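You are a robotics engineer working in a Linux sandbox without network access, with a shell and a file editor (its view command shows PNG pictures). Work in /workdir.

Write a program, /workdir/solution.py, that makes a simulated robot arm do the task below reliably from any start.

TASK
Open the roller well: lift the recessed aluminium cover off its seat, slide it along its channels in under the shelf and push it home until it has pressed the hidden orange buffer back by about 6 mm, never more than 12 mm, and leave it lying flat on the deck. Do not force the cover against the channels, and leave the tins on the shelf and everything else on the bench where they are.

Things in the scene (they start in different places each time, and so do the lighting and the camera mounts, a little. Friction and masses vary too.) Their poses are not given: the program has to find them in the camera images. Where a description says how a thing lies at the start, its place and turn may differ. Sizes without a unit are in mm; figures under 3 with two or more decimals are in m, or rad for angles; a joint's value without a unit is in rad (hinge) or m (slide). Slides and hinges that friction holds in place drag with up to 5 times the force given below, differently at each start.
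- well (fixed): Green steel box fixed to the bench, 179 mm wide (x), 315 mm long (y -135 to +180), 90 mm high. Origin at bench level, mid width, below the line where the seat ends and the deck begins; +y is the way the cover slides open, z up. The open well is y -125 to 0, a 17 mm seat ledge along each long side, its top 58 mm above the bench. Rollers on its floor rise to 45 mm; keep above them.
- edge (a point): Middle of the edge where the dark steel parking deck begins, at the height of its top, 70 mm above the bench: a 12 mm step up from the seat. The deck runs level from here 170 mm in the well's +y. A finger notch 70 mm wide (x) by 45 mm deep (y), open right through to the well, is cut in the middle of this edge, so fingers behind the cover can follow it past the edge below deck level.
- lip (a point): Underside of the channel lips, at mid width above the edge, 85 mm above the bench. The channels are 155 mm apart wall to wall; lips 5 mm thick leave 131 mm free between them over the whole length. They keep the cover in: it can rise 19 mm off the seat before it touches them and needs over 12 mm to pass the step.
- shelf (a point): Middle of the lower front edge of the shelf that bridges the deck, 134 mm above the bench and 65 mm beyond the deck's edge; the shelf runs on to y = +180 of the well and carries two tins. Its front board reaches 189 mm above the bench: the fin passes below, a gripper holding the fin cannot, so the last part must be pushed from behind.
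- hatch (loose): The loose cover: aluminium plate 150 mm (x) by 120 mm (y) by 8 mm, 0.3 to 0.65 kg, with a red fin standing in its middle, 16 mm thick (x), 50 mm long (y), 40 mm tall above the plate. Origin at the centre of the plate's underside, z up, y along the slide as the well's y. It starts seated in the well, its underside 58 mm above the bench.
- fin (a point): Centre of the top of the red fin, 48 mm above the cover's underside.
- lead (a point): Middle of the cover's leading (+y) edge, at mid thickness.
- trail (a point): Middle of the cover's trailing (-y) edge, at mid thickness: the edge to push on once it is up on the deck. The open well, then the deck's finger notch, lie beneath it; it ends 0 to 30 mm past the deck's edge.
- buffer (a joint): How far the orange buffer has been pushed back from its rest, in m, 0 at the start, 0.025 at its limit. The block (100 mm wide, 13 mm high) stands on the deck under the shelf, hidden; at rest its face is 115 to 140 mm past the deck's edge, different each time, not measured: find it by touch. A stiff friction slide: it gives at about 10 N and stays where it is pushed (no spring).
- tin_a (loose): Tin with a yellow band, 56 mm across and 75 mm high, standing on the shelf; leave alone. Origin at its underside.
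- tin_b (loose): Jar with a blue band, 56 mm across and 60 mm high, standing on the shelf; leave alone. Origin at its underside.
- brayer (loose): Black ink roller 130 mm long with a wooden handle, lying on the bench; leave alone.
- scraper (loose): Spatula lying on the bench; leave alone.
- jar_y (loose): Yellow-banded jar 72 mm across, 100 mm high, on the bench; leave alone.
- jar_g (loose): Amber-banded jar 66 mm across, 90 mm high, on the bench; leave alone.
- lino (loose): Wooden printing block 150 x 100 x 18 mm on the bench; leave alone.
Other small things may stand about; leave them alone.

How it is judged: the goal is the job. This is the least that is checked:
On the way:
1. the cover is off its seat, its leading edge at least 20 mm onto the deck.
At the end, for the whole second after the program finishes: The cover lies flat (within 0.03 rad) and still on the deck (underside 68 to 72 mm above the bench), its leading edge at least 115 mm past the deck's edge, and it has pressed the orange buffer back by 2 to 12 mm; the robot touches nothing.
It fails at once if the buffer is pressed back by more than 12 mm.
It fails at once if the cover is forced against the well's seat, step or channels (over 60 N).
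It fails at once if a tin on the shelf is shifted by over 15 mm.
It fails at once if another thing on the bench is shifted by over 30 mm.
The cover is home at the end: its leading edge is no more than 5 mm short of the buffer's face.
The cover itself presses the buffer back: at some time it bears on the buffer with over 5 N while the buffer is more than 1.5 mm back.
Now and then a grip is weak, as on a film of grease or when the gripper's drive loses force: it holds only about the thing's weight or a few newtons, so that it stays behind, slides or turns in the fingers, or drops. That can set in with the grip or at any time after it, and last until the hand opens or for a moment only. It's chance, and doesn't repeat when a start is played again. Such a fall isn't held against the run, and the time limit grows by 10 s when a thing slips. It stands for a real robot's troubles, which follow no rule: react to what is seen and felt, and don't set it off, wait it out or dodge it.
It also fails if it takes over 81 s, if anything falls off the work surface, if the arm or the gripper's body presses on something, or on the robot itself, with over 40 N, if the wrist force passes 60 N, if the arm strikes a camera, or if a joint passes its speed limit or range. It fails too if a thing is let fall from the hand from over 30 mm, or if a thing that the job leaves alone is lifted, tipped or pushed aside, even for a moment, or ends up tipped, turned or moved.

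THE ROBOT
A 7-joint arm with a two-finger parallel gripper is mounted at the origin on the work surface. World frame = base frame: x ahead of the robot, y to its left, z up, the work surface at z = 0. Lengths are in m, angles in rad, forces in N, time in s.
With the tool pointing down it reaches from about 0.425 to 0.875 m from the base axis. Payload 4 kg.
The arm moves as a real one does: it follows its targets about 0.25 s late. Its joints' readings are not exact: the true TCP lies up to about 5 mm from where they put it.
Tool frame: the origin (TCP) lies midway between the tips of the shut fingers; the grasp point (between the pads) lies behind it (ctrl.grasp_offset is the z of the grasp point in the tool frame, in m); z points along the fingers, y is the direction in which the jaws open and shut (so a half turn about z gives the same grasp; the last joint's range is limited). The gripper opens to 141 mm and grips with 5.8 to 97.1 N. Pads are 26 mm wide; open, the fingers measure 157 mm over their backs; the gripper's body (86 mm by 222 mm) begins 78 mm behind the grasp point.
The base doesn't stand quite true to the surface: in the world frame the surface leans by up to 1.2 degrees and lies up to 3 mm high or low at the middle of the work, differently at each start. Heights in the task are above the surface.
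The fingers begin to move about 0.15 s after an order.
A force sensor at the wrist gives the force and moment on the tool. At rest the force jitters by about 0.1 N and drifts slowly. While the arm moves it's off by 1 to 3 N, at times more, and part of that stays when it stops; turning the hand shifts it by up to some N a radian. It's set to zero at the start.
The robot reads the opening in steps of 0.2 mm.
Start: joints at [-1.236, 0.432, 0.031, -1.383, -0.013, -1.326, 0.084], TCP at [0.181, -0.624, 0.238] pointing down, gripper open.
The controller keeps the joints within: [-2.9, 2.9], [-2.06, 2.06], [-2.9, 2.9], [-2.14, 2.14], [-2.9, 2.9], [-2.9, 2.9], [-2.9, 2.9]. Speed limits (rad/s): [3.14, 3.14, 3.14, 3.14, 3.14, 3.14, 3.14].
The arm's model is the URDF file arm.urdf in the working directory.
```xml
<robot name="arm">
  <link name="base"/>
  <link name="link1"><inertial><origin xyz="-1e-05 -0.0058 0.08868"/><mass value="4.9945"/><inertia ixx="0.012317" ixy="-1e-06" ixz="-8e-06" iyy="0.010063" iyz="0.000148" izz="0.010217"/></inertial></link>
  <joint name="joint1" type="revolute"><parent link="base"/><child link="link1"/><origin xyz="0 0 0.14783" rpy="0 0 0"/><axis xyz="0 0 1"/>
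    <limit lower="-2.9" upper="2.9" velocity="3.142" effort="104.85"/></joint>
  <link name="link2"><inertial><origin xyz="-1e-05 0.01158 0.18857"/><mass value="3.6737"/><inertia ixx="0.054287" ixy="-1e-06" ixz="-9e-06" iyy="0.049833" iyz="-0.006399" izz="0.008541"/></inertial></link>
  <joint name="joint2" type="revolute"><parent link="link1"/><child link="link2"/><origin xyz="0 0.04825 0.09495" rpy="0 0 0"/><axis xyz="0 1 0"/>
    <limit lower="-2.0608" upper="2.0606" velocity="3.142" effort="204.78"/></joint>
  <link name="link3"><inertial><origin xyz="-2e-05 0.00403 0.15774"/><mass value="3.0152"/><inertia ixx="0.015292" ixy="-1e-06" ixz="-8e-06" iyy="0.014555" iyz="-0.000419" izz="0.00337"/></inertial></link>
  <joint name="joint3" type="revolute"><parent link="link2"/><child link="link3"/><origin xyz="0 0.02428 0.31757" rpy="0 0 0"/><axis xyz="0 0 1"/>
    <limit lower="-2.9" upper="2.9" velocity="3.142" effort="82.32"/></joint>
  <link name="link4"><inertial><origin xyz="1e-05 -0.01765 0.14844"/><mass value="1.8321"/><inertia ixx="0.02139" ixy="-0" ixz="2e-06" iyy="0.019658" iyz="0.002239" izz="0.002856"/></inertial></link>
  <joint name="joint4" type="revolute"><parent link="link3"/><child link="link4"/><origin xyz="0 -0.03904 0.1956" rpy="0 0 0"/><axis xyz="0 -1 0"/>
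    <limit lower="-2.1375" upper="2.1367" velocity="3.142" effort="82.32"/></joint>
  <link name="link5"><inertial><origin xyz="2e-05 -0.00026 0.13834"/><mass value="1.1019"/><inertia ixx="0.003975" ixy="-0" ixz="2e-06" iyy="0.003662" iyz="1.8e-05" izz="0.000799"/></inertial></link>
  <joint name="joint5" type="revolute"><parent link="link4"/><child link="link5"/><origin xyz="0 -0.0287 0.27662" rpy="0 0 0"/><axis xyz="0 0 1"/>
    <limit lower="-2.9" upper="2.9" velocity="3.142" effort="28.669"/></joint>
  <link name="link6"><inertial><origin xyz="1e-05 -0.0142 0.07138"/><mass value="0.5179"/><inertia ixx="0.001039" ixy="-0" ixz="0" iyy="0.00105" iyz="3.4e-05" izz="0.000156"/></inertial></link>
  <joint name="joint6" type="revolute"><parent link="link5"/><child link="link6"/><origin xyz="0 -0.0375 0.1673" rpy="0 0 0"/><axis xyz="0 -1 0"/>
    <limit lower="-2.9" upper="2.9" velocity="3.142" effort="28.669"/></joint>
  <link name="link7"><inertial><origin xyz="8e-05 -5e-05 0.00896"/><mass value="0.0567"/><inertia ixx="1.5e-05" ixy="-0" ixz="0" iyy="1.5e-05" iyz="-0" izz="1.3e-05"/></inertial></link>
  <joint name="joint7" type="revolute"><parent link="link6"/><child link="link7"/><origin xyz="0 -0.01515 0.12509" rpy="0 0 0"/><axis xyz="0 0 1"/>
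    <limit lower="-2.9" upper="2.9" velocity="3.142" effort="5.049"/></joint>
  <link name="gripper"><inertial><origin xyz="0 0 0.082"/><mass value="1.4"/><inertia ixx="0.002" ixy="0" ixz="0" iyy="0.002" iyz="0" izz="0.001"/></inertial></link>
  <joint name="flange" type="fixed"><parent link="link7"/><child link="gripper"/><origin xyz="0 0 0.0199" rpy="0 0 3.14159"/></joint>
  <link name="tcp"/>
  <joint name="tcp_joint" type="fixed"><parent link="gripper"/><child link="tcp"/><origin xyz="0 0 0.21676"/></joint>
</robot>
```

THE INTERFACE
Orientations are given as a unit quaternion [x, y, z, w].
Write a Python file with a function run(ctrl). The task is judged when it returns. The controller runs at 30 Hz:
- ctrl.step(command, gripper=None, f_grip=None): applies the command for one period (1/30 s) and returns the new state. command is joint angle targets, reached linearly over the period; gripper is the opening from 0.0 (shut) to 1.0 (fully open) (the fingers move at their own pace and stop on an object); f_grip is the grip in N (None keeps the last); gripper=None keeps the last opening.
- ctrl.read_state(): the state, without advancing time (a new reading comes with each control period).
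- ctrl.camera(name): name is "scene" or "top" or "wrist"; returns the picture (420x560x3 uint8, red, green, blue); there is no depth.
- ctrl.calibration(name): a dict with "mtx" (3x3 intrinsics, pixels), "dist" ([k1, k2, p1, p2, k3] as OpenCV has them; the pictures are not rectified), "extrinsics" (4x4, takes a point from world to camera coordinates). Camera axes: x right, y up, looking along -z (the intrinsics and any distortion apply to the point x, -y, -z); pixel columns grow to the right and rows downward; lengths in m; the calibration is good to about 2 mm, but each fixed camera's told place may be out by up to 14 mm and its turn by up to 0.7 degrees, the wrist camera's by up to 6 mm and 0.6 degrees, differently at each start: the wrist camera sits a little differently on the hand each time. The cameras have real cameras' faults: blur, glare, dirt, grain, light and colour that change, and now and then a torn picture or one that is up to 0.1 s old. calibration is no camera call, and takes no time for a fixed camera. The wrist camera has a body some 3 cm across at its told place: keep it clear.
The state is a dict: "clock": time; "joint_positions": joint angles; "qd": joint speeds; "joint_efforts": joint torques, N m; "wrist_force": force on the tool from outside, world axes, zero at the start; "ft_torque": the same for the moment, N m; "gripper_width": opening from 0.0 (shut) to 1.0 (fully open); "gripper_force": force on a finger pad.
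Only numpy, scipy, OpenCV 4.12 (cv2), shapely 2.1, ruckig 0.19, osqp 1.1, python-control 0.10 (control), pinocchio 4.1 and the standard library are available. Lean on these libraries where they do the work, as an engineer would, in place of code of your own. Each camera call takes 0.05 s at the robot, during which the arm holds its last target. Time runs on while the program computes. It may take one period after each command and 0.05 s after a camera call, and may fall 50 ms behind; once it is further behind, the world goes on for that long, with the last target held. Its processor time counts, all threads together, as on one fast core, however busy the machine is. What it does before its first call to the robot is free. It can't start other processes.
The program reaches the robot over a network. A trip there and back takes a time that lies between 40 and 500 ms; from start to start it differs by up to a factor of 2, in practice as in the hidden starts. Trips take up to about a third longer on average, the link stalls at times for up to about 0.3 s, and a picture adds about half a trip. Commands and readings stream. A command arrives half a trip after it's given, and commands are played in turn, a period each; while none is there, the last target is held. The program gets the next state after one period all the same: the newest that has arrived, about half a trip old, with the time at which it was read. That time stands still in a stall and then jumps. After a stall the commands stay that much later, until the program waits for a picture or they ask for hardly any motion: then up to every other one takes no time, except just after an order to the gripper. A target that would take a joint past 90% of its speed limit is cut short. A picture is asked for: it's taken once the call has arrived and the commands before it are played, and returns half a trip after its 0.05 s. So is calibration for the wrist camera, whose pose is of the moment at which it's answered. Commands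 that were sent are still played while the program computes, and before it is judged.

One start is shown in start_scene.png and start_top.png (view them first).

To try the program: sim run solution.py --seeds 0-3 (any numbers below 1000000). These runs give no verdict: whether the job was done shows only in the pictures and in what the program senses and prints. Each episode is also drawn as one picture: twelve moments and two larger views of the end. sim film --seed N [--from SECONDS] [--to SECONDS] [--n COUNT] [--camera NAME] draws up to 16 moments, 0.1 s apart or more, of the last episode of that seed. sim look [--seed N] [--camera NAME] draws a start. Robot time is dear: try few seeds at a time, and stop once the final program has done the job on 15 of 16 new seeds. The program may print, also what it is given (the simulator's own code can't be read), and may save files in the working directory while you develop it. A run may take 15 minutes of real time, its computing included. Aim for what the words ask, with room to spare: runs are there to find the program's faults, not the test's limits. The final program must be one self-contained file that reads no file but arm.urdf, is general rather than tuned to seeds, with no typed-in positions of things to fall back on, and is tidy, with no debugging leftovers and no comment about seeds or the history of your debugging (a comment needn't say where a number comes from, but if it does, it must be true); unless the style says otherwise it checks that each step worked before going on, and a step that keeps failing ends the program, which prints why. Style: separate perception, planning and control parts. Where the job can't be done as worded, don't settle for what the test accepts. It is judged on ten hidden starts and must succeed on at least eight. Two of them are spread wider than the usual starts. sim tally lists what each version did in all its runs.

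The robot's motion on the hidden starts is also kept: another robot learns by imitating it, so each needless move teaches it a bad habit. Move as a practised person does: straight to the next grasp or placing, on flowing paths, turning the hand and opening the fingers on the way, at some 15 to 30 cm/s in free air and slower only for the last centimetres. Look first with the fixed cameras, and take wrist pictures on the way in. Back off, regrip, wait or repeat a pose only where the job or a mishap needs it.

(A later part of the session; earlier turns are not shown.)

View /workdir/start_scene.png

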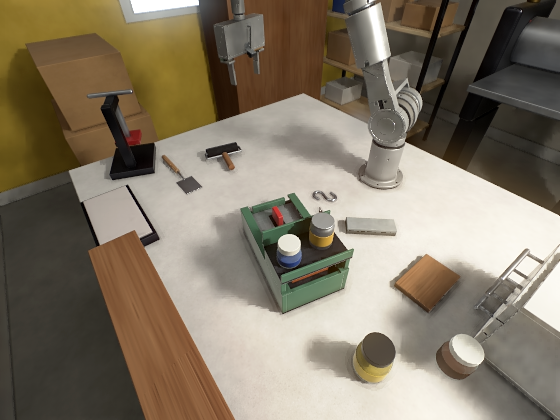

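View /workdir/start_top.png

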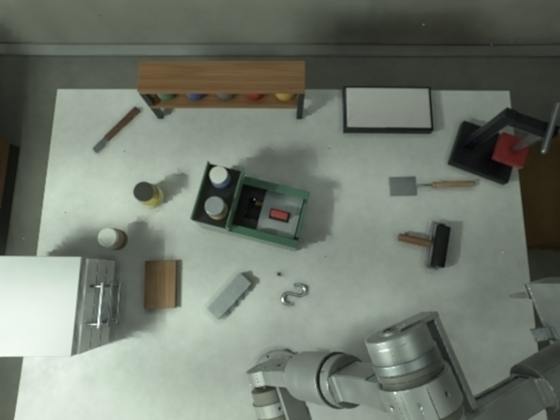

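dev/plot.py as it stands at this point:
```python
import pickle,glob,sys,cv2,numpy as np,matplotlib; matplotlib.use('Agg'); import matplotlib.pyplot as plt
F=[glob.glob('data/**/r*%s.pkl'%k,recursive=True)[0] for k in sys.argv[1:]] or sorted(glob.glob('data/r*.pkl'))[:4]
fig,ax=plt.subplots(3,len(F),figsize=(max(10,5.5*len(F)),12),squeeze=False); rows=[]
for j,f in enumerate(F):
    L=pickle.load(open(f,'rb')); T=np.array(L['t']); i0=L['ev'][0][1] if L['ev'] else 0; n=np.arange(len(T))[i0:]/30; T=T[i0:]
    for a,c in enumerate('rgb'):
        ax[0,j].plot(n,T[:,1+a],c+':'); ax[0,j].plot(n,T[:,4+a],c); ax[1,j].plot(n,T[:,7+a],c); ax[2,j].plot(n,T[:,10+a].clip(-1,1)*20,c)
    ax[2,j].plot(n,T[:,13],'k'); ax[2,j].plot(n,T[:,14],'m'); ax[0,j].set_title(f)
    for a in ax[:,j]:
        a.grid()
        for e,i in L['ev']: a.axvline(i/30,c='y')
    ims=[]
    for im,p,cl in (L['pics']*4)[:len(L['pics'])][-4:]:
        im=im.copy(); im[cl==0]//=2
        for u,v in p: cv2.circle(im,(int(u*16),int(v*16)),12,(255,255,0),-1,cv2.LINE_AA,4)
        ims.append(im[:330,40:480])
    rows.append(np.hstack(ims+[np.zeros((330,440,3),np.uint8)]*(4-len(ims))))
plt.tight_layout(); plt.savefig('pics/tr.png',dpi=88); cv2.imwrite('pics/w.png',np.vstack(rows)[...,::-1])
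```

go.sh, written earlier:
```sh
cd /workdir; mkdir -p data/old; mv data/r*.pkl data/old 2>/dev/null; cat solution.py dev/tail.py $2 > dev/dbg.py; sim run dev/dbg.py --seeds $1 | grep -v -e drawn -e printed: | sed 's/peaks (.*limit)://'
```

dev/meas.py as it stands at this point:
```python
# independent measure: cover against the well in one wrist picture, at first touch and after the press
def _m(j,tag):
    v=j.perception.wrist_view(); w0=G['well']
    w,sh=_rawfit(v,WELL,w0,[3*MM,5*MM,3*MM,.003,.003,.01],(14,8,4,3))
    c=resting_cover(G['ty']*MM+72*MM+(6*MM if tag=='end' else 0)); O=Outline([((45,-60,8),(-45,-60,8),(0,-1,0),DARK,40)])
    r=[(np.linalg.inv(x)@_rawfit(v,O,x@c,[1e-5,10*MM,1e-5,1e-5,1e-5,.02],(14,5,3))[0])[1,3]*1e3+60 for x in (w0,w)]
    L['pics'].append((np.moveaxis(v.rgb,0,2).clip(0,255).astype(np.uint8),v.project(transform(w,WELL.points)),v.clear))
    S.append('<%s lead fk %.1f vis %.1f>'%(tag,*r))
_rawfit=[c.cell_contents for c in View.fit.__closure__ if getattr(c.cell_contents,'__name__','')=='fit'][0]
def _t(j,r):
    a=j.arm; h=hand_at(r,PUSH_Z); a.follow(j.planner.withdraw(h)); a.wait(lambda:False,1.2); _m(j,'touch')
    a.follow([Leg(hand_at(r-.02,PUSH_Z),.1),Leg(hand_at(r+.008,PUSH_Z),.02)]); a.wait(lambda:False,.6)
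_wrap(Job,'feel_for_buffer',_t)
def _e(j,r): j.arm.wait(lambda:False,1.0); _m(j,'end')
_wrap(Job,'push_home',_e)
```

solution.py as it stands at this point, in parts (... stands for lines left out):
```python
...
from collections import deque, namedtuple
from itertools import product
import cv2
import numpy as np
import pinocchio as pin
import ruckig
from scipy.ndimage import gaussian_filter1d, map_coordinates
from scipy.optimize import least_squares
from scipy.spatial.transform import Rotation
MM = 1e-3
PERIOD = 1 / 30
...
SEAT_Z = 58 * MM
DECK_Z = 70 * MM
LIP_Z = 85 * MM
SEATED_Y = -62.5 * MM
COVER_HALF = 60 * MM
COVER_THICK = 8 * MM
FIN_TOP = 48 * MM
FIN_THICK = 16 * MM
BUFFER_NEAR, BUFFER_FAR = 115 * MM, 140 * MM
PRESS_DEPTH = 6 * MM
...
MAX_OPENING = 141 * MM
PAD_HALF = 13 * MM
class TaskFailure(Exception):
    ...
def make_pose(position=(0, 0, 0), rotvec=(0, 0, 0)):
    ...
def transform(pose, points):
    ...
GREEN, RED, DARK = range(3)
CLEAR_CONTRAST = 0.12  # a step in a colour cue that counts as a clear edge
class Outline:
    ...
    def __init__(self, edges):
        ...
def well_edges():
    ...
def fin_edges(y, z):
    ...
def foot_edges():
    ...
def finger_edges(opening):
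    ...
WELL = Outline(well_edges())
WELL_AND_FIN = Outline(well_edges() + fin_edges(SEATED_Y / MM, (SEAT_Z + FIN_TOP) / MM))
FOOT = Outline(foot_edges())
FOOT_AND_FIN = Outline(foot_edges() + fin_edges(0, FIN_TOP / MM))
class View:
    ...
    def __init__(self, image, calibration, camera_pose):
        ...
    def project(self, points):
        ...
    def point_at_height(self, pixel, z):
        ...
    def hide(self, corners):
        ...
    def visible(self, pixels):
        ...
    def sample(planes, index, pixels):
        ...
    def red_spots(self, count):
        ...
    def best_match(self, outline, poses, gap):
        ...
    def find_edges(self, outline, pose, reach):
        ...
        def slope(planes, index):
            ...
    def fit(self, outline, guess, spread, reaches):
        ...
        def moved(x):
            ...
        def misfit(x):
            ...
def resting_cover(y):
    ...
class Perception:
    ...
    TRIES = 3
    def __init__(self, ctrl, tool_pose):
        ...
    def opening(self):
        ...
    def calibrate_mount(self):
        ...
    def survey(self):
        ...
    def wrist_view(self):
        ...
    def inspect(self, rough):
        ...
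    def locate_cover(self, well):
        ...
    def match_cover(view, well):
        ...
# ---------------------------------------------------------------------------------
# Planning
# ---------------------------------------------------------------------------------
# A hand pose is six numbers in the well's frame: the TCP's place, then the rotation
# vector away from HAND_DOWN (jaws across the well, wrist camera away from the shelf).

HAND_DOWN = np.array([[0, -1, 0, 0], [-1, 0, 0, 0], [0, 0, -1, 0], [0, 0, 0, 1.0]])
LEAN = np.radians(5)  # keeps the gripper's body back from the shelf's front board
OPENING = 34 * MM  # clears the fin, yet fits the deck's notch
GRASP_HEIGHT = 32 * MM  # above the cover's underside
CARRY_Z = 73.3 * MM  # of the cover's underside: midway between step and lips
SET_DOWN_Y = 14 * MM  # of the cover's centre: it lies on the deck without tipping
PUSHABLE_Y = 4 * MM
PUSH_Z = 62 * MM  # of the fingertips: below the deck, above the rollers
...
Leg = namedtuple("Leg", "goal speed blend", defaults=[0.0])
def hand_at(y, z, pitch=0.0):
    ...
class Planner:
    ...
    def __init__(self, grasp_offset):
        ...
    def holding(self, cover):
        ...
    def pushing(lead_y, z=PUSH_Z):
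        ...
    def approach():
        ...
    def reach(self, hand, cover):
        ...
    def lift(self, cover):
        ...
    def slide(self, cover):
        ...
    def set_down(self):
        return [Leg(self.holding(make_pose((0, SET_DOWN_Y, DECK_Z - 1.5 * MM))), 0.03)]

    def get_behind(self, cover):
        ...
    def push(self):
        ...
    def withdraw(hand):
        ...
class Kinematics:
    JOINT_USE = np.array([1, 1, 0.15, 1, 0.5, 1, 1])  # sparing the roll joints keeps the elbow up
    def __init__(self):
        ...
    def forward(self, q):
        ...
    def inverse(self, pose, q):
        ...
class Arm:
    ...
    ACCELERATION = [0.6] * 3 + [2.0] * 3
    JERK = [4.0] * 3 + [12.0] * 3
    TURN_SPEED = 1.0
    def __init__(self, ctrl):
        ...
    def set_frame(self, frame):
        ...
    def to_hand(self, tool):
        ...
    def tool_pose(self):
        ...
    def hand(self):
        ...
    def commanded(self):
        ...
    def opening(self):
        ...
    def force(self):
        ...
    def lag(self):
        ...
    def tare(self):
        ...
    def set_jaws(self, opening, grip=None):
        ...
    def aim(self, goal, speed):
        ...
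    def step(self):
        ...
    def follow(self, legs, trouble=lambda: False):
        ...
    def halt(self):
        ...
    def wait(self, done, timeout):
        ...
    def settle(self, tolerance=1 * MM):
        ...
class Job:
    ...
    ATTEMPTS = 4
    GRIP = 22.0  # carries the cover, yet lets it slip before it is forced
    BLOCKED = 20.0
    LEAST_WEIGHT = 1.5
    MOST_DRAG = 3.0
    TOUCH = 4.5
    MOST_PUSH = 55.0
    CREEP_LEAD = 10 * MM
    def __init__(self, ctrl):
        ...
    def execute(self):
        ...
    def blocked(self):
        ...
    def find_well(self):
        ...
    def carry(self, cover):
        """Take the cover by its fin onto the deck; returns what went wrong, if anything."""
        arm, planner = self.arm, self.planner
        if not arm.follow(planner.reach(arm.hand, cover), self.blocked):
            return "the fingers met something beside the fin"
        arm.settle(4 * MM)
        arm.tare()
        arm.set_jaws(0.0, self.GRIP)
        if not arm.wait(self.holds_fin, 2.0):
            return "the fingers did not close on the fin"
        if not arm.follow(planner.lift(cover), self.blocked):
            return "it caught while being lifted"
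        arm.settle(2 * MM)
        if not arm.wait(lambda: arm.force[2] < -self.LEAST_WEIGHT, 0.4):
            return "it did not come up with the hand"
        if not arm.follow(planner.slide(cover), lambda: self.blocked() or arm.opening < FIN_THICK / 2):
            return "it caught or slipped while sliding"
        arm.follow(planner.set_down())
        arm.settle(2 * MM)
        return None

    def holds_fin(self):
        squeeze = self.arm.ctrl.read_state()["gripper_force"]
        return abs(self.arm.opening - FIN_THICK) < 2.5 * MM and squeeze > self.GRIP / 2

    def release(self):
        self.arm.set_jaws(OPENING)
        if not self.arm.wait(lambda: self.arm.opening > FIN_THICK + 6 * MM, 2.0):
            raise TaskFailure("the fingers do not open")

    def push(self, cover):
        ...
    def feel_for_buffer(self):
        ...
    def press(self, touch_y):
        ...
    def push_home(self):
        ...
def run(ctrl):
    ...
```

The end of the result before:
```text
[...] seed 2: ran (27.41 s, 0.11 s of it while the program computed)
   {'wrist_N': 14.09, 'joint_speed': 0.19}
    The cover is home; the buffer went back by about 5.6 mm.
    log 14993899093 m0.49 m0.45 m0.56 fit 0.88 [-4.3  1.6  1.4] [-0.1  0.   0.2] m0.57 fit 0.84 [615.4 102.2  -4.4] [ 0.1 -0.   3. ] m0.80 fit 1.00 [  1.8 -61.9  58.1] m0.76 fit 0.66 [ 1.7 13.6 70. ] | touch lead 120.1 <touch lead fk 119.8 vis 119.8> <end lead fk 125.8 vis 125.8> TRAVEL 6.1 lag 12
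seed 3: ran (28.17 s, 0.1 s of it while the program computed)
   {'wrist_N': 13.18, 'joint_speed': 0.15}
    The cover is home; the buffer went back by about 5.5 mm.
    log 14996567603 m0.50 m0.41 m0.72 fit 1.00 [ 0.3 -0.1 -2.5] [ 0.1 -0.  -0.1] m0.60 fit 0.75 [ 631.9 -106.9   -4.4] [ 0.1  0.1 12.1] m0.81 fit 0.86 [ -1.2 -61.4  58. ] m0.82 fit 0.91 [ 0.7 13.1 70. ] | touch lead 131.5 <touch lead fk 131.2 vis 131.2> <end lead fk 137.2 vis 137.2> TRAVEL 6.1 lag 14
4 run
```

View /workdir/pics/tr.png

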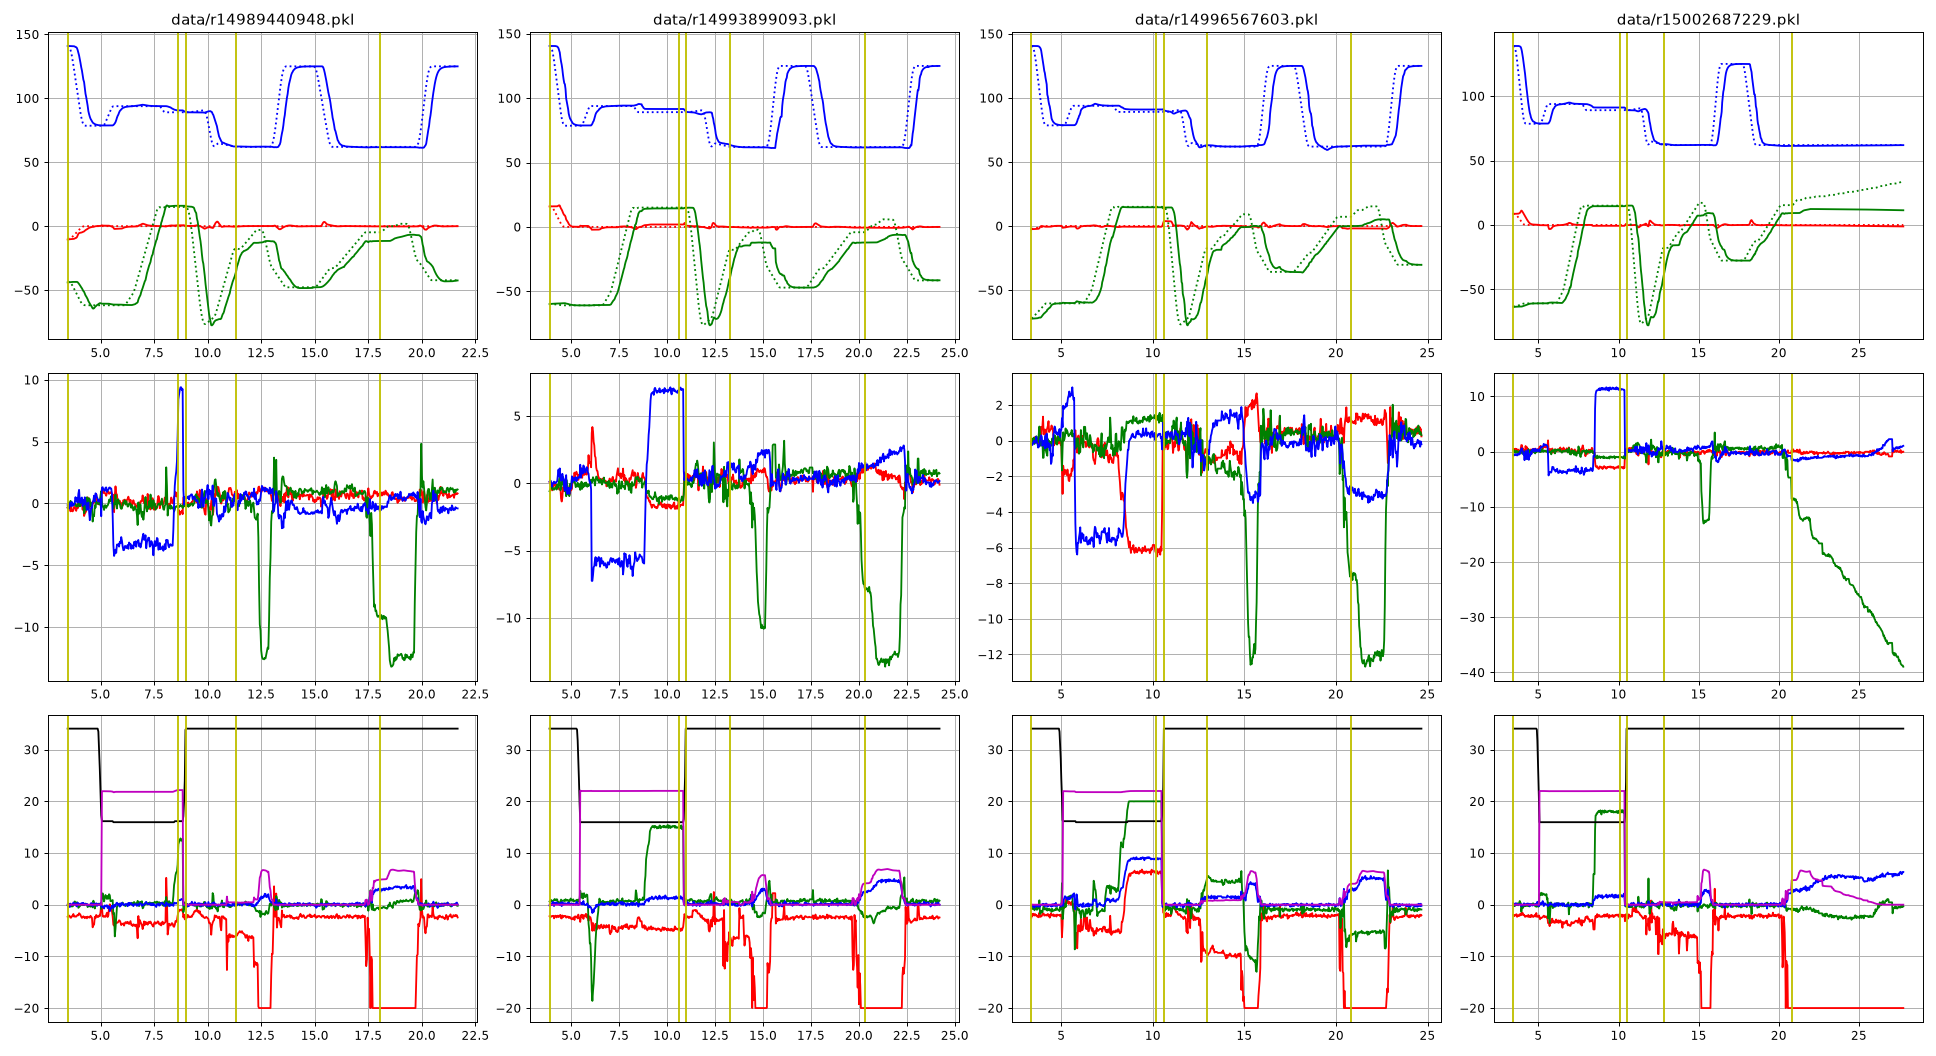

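```bash
cd /workdir; python3 - <<'E'
import pickle,numpy as np
np.set_printoptions(precision=1,suppress=True,linewidth=170)
T=np.array(pickle.load(open('data/r15002687229.pkl','rb'))['t']); print(T[630::20][:,[2,4,5,6,8,14,15,16,17]])
s=open('solution.py').read()
s=s.replace("LEAN = np.radians(5)","LEAN = np.radians(14)")
s=s.replace("DECK_Z - 1.5 * MM))), 0.03)","DECK_Z - 1 * MM))), 0.03)")
s=s.replace('''        arm.follow(planner.set_down())
        arm.settle(2 * MM)
''','''        arm.follow(planner.set_down())
        arm.wait(self.has_set_down, 1.0)
''')
s=s.replace('''    def release(self):''','''    def has_set_down(self):
        arm = self.arm
        return arm.commanded[1] - arm.hand[1] < 2 * MM and arm.force[2] > -self.LEAST_WEIGHT

    def release(self):''')
open('solution.py','w').write(s)
t=open('dev/meas.py').read()
t=t.replace("    v=j.perception.wrist_view()","    j.arm.follow([Leg(hand_at(-.055,.09),.1)]); j.arm.follow([Leg(hand_at(-.03,.085),.1)]); j.arm.wait(lambda:False,1.0); v=j.perception.wrist_view()")
t=t.replace("a.follow(j.planner.withdraw(h)); a.wait(lambda:False,1.2);","a.follow(j.planner.withdraw(h)[:1]);").replace("def _e(j,r): j.arm.wait(lambda:False,1.0);","def _e(j,r):")+"Job.CREEP_LEAD=7*MM\n"
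open('dev/meas.py','w').write(t)
E
bash dev/go.sh 0,4,5 dev/meas.py; python3 dev/plot.py
```

View /workdir/pics/tr.png

View /workdir/pics/w.png

```text
[[ 17.4  -0.3   9.3  61.4  -8.9   4.8   4.7   0.   -0.2]
 [ 20.7  -0.3  11.6  61.4 -12.2   6.4   4.6   0.   -0.2]
 [ 22.2  -0.4  12.3  61.5 -15.8   4.9   4.5   0.   -0.3]
 [ 22.6  -0.4  12.3  61.5 -18.9   3.6   4.5   0.   -0.3]
 [ 24.   -0.5  12.2  61.5 -21.    2.5   4.4   0.   -0.4]
 [ 25.5  -0.6  12.1  61.6 -23.1   1.8   4.4   0.   -0.4]
 [ 26.9  -0.7  12.   61.6 -26.1   1.2   4.3   0.1  -0.5]
 [ 28.2  -0.9  11.9  61.7 -28.7   0.6   4.2   0.1  -0.6]
 [ 30.1  -1.   11.8  61.8 -32.    0.1   4.1   0.1  -0.7]
 [ 31.9  -1.   11.6  61.8 -34.6   0.    4.1   0.1  -0.8]
 [ 33.7  -1.1  11.4  61.9 -38.7   0.    3.9   0.1  -0.9]]
seed 0: ran (28.79 s)
   {'wrist_N': 13.91, 'joint_speed': 0.16}
    The cover is home; the buffer went back by about 5.6 mm.
    log 15159229736 m0.37 m0.33 m0.70 fit 1.00 [-3.2  1.4 -1.7] [ 0.1  0.  -0.4] m0.60 fit 0.82 [484.2  42.4  -2.7] [0.2 0.1 4.2] m0.82 fit 1.00 [  0.3 -61.9  58.1] m0.81 fit 0.78 [ 0.4 13.9 70.1] | touch lead 139.7 <touch lead fk 140.7 vis 140.7> <end lead fk 146.7 vis 146.7> TRAVEL 5.9 lag 13
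seed 4: ran (27.32 s, 0.11 s of it while the program computed)
   {'wrist_N': 13.5, 'joint_speed': 0.19}
    The cover is home; the buffer went back by about 5.6 mm.
    log 15155222531 m0.52 m0.44 m0.72 fit 1.00 [1.2 0.  4.7] [ 0.1 -0.  -0.4] m0.62 fit 0.78 [ 484.8 -115.3   -2. ] [ -0.2   0.1 -10.2] m0.81 fit 0.81 [  1.9 -60.5  58.1] m0.81 fit 0.75 [ 0.1 13.4 70.1] | touch lead 138.5 <touch lead fk 139.5 vis 139.5> <end lead fk 145.5 vis 145.5> TRAVEL 6.1 lag 13
seed 5: ran (27.36 s, 0.05 s of it while the program computed)
   {'wrist_N': 15.11, 'joint_speed': 0.17}
    The cover is home; the buffer went back by about 5.6 mm.
    log 15155980201 m0.42 m0.37 m0.73 fit 1.00 [4.5 1.5 2.6] [-0.   0.   0.2] m0.57 fit 0.72 [642.1 167.3  -1.4] [ 0.7  0.  -0.7] m0.84 fit 0.95 [ -0.9 -63.5  58. ] m0.81 fit 0.83 [ 0.5 13.9 70.1] | touch lead 123.7 <touch lead fk 124.7 vis 124.7> <end lead fk 130.7 vis 130.7> TRAVEL 6.0 lag 13
3 run
```

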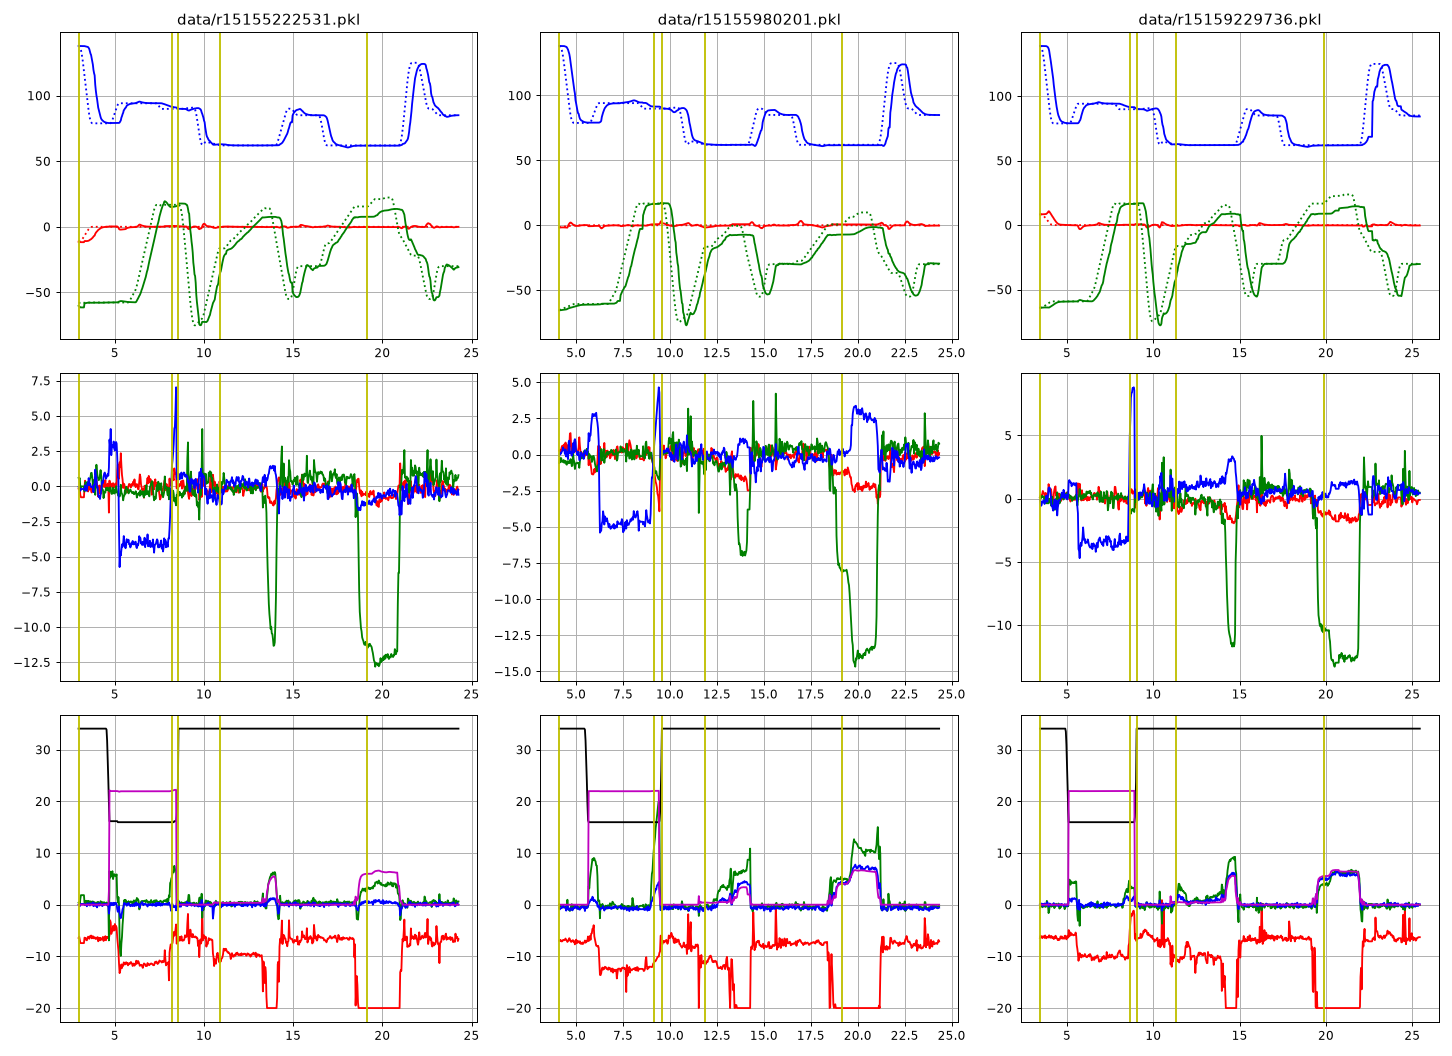

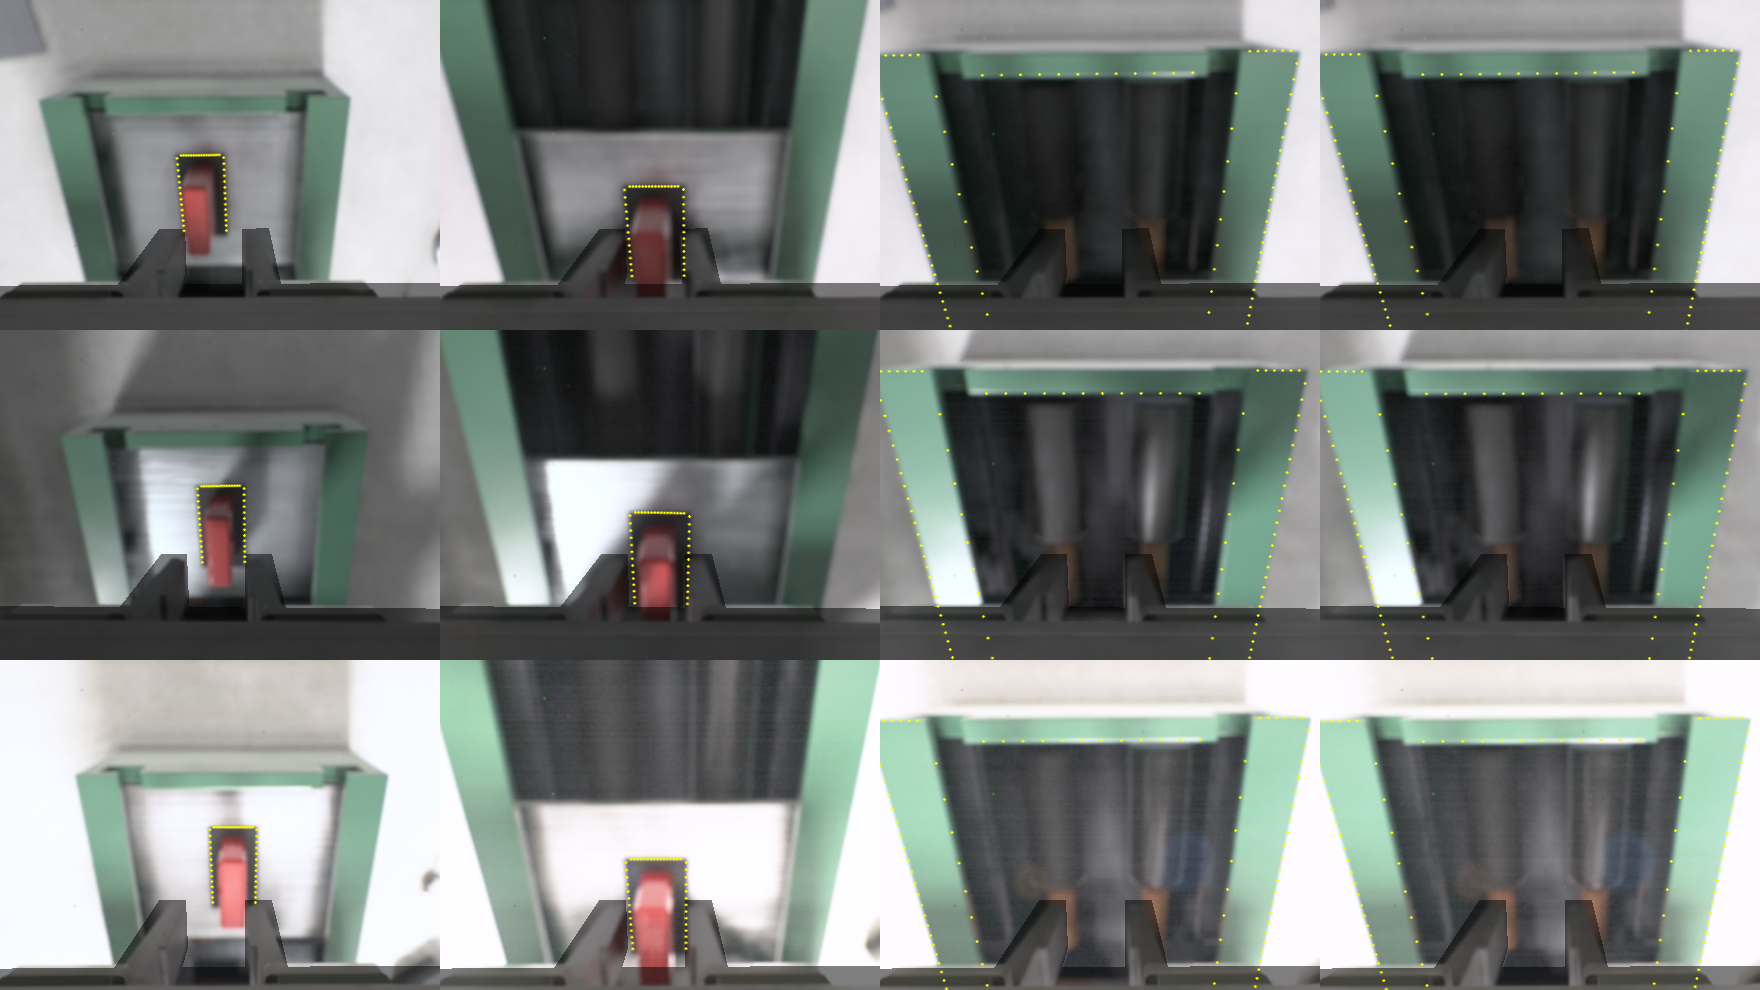

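```bash
cd /workdir; python3 - <<'E'
t=open('dev/meas.py').read()
t=t.replace("j.arm.follow([Leg(hand_at(-.055,.09),.1)]); j.arm.follow([Leg(hand_at(-.03,.085),.1)])","j.arm.follow([Leg(hand_at(G['ty']*MM-.03,.095),.1)]); j.arm.follow([Leg(hand_at(G['ty']*MM-.006,.095),.1)])")
open('dev/meas.py','w').write(t)
E
bash dev/go.sh 6-7 dev/meas.py
cat > dev/fault.py <<'E'
# development only: let go of the fin once, at some point of the carry
class Faulty:
    def __init__(s,c):
        s.c=c; s.n=None; s.done=False
        k=int(abs(c.calibration('top')['extrinsics'][0][3])*1e7); r=np.random.default_rng(k)
        s.y=r.uniform(-45,16); s.len=r.choice([6,999]); print('fault at',round(s.y),s.len)
    def __getattr__(s,n): return getattr(s.c,n)
    def step(s,q,gripper=None,f_grip=None):
        a=G.get('arm')
        if not s.done and a and gripper==0 and s.n is None and a.commanded[1]*1e3>s.y: s.n=0
        if s.n is not None and not s.done:
            s.n+=1
            if gripper>0 or s.n>s.len: s.done=True
            else: gripper=17.5/141
        return s.c.step(q,gripper=gripper,f_grip=f_grip)
_r2=run
def run(ctrl): _r2(Faulty(ctrl))
E
bash dev/go.sh 8-11 dev/fault.py; python3 dev/plot.py
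```

View /workdir/pics/tr.png

```text
seed 6: ran (34.06 s, 0.17 s of it while the program computed)
   {'wrist_N': 14.78, 'joint_speed': 0.18}
    The cover is not on the deck yet: it caught or slipped while sliding.
    The cover is home; the buffer went back by about 5.5 mm.
    log 15291837316 m0.56 m0.46 m0.76 fit 1.00 [-0.4  1.7 -4.2] [ 0.1 -0.  -0.2] m0.60 fit 0.78 [480.9 101.9  -1.3] [ 0.1  0.3 -1.6] m0.78 fit 0.77 [  0.3 -64.7  58.1] m0.80 fit 0.75 [ -0.5 -61.8  58.1] m0.71 fit 0.42 [ 0.7 11.7 70. ] | touch lead 137.3 <touch lead fk 132.9 vis 133.3> <end lead fk 138.1 vis 138.1> TRAVEL 6.0 lag 18
seed 7: ran (26.73 s, 0.19 s of it while the program computed)
   {'wrist_N': 13.74, 'joint_speed': 0.18}
    The cover is home; the buffer went back by about 5.5 mm.
    log 15244302024 m0.47 m0.42 m0.56 fit 0.88 [-0.6 -1.3 -1.1] [ 0.1 -0.  -0.3] m0.54 fit 0.77 [527.2 -30.   -3.4] [ 0.6  0.2 -3.5] m0.82 fit 1.00 [ -0.6 -62.3  58.1] m0.80 fit 0.75 [ 0.7 13.7 70.1] | touch lead 122.9 <touch lead fk 123.3 vis 123.7> <end lead fk 129.6 vis 129.3> TRAVEL 5.9 lag 15
2 run
seed 8: ran (17.76 s, 0.07 s of it while the program computed)
   {'wrist_N': 14.76, 'joint_speed': 0.15}
    fault at 15 999
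    The cover is home; the buffer went back by about 5.5 mm.
    log 15332179705 m0.47 m0.43 m0.69 fit 1.00 [-1.4 -1.8 -0.8] [-0.1 -0.   0.3] m0.51 fit 0.68 [525.6  47.   -5.9] [-0.2  0.1  9.5] m0.82 fit 1.00 [  1.7 -62.1  58.1] m0.79 fit 0.79 [-0.1  5.  70.1] | touch lead 126.2 TRAVEL 5.9 lag 12
seed 9: ran (24.05 s, 0.05 s of it while the program computed)
   {'wrist_N': 20.85, 'joint_speed': 0.2}
    fault at -10 999
    The cover is not on the deck yet: it slipped on the way.
    The cover is home; the buffer went back by about 5.5 mm.
    log 15347439871 m0.50 m0.43 m0.68 fit 1.00 [ 0.4  2.6 -1.2] [-0.   0.1 -0. ] m0.49 fit 0.75 [583.3 184.3  -6.5] [-0.2  0.2 -7. ] m0.75 fit 1.00 [ -0.6 -63.   58.1] m0.76 fit 0.88 [ -0.4 -15.8  67.6] m0.79 fit 0.73 [-0.3 10.5 70.1] | touch lead 134.1 TRAVEL 6.1 lag 12
seed 10: ran (18.42 s, 0.06 s of it while the program computed)
   {'wrist_N': 13.36, 'joint_speed': 0.16}
    fault at 16 6
    The cover is home; the buffer went back by about 5.5 mm.
    log 15332923926 m0.51 m0.42 m0.71 fit 1.00 [-3.3 -4.1  3.1] [ 0.1  0.  -0.3] m0.57 fit 0.81 [488.5 -91.9  -5. ] [0.  0.  1.9] m0.82 fit 1.00 [  0.1 -61.5  58.1] m0.77 fit 0.76 [ 0.2 10.7 70.1] | touch lead 139.6 TRAVEL 5.8 lag 15
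seed 11: ran (22.86 s, 0.05 s of it while the program computed)
   {'wrist_N': 20.05, 'joint_speed': 0.2}
    fault at 0 6
    The cover is not on the deck yet: it slipped on the way.
    The cover is home; the buffer went back by about 5.6 mm.
    log 15344578068 m0.38 m0.34 m0.56 fit 0.82 [-4.7  2.4  2.6] [-0.1  0.   0.1] m0.53 fit 0.79 [443.7 -42.3  -8.3] [ -0.4  -0.1 -15.3] m0.81 fit 1.00 [ -0.  -62.   58.1] m0.82 fit 0.84 [ 0.9 -3.6 69.7] m0.81 fit 0.78 [ 0.2 13.7 70.1] | touch lead 131.5 TRAVEL 6.6 lag 12
4 run
```

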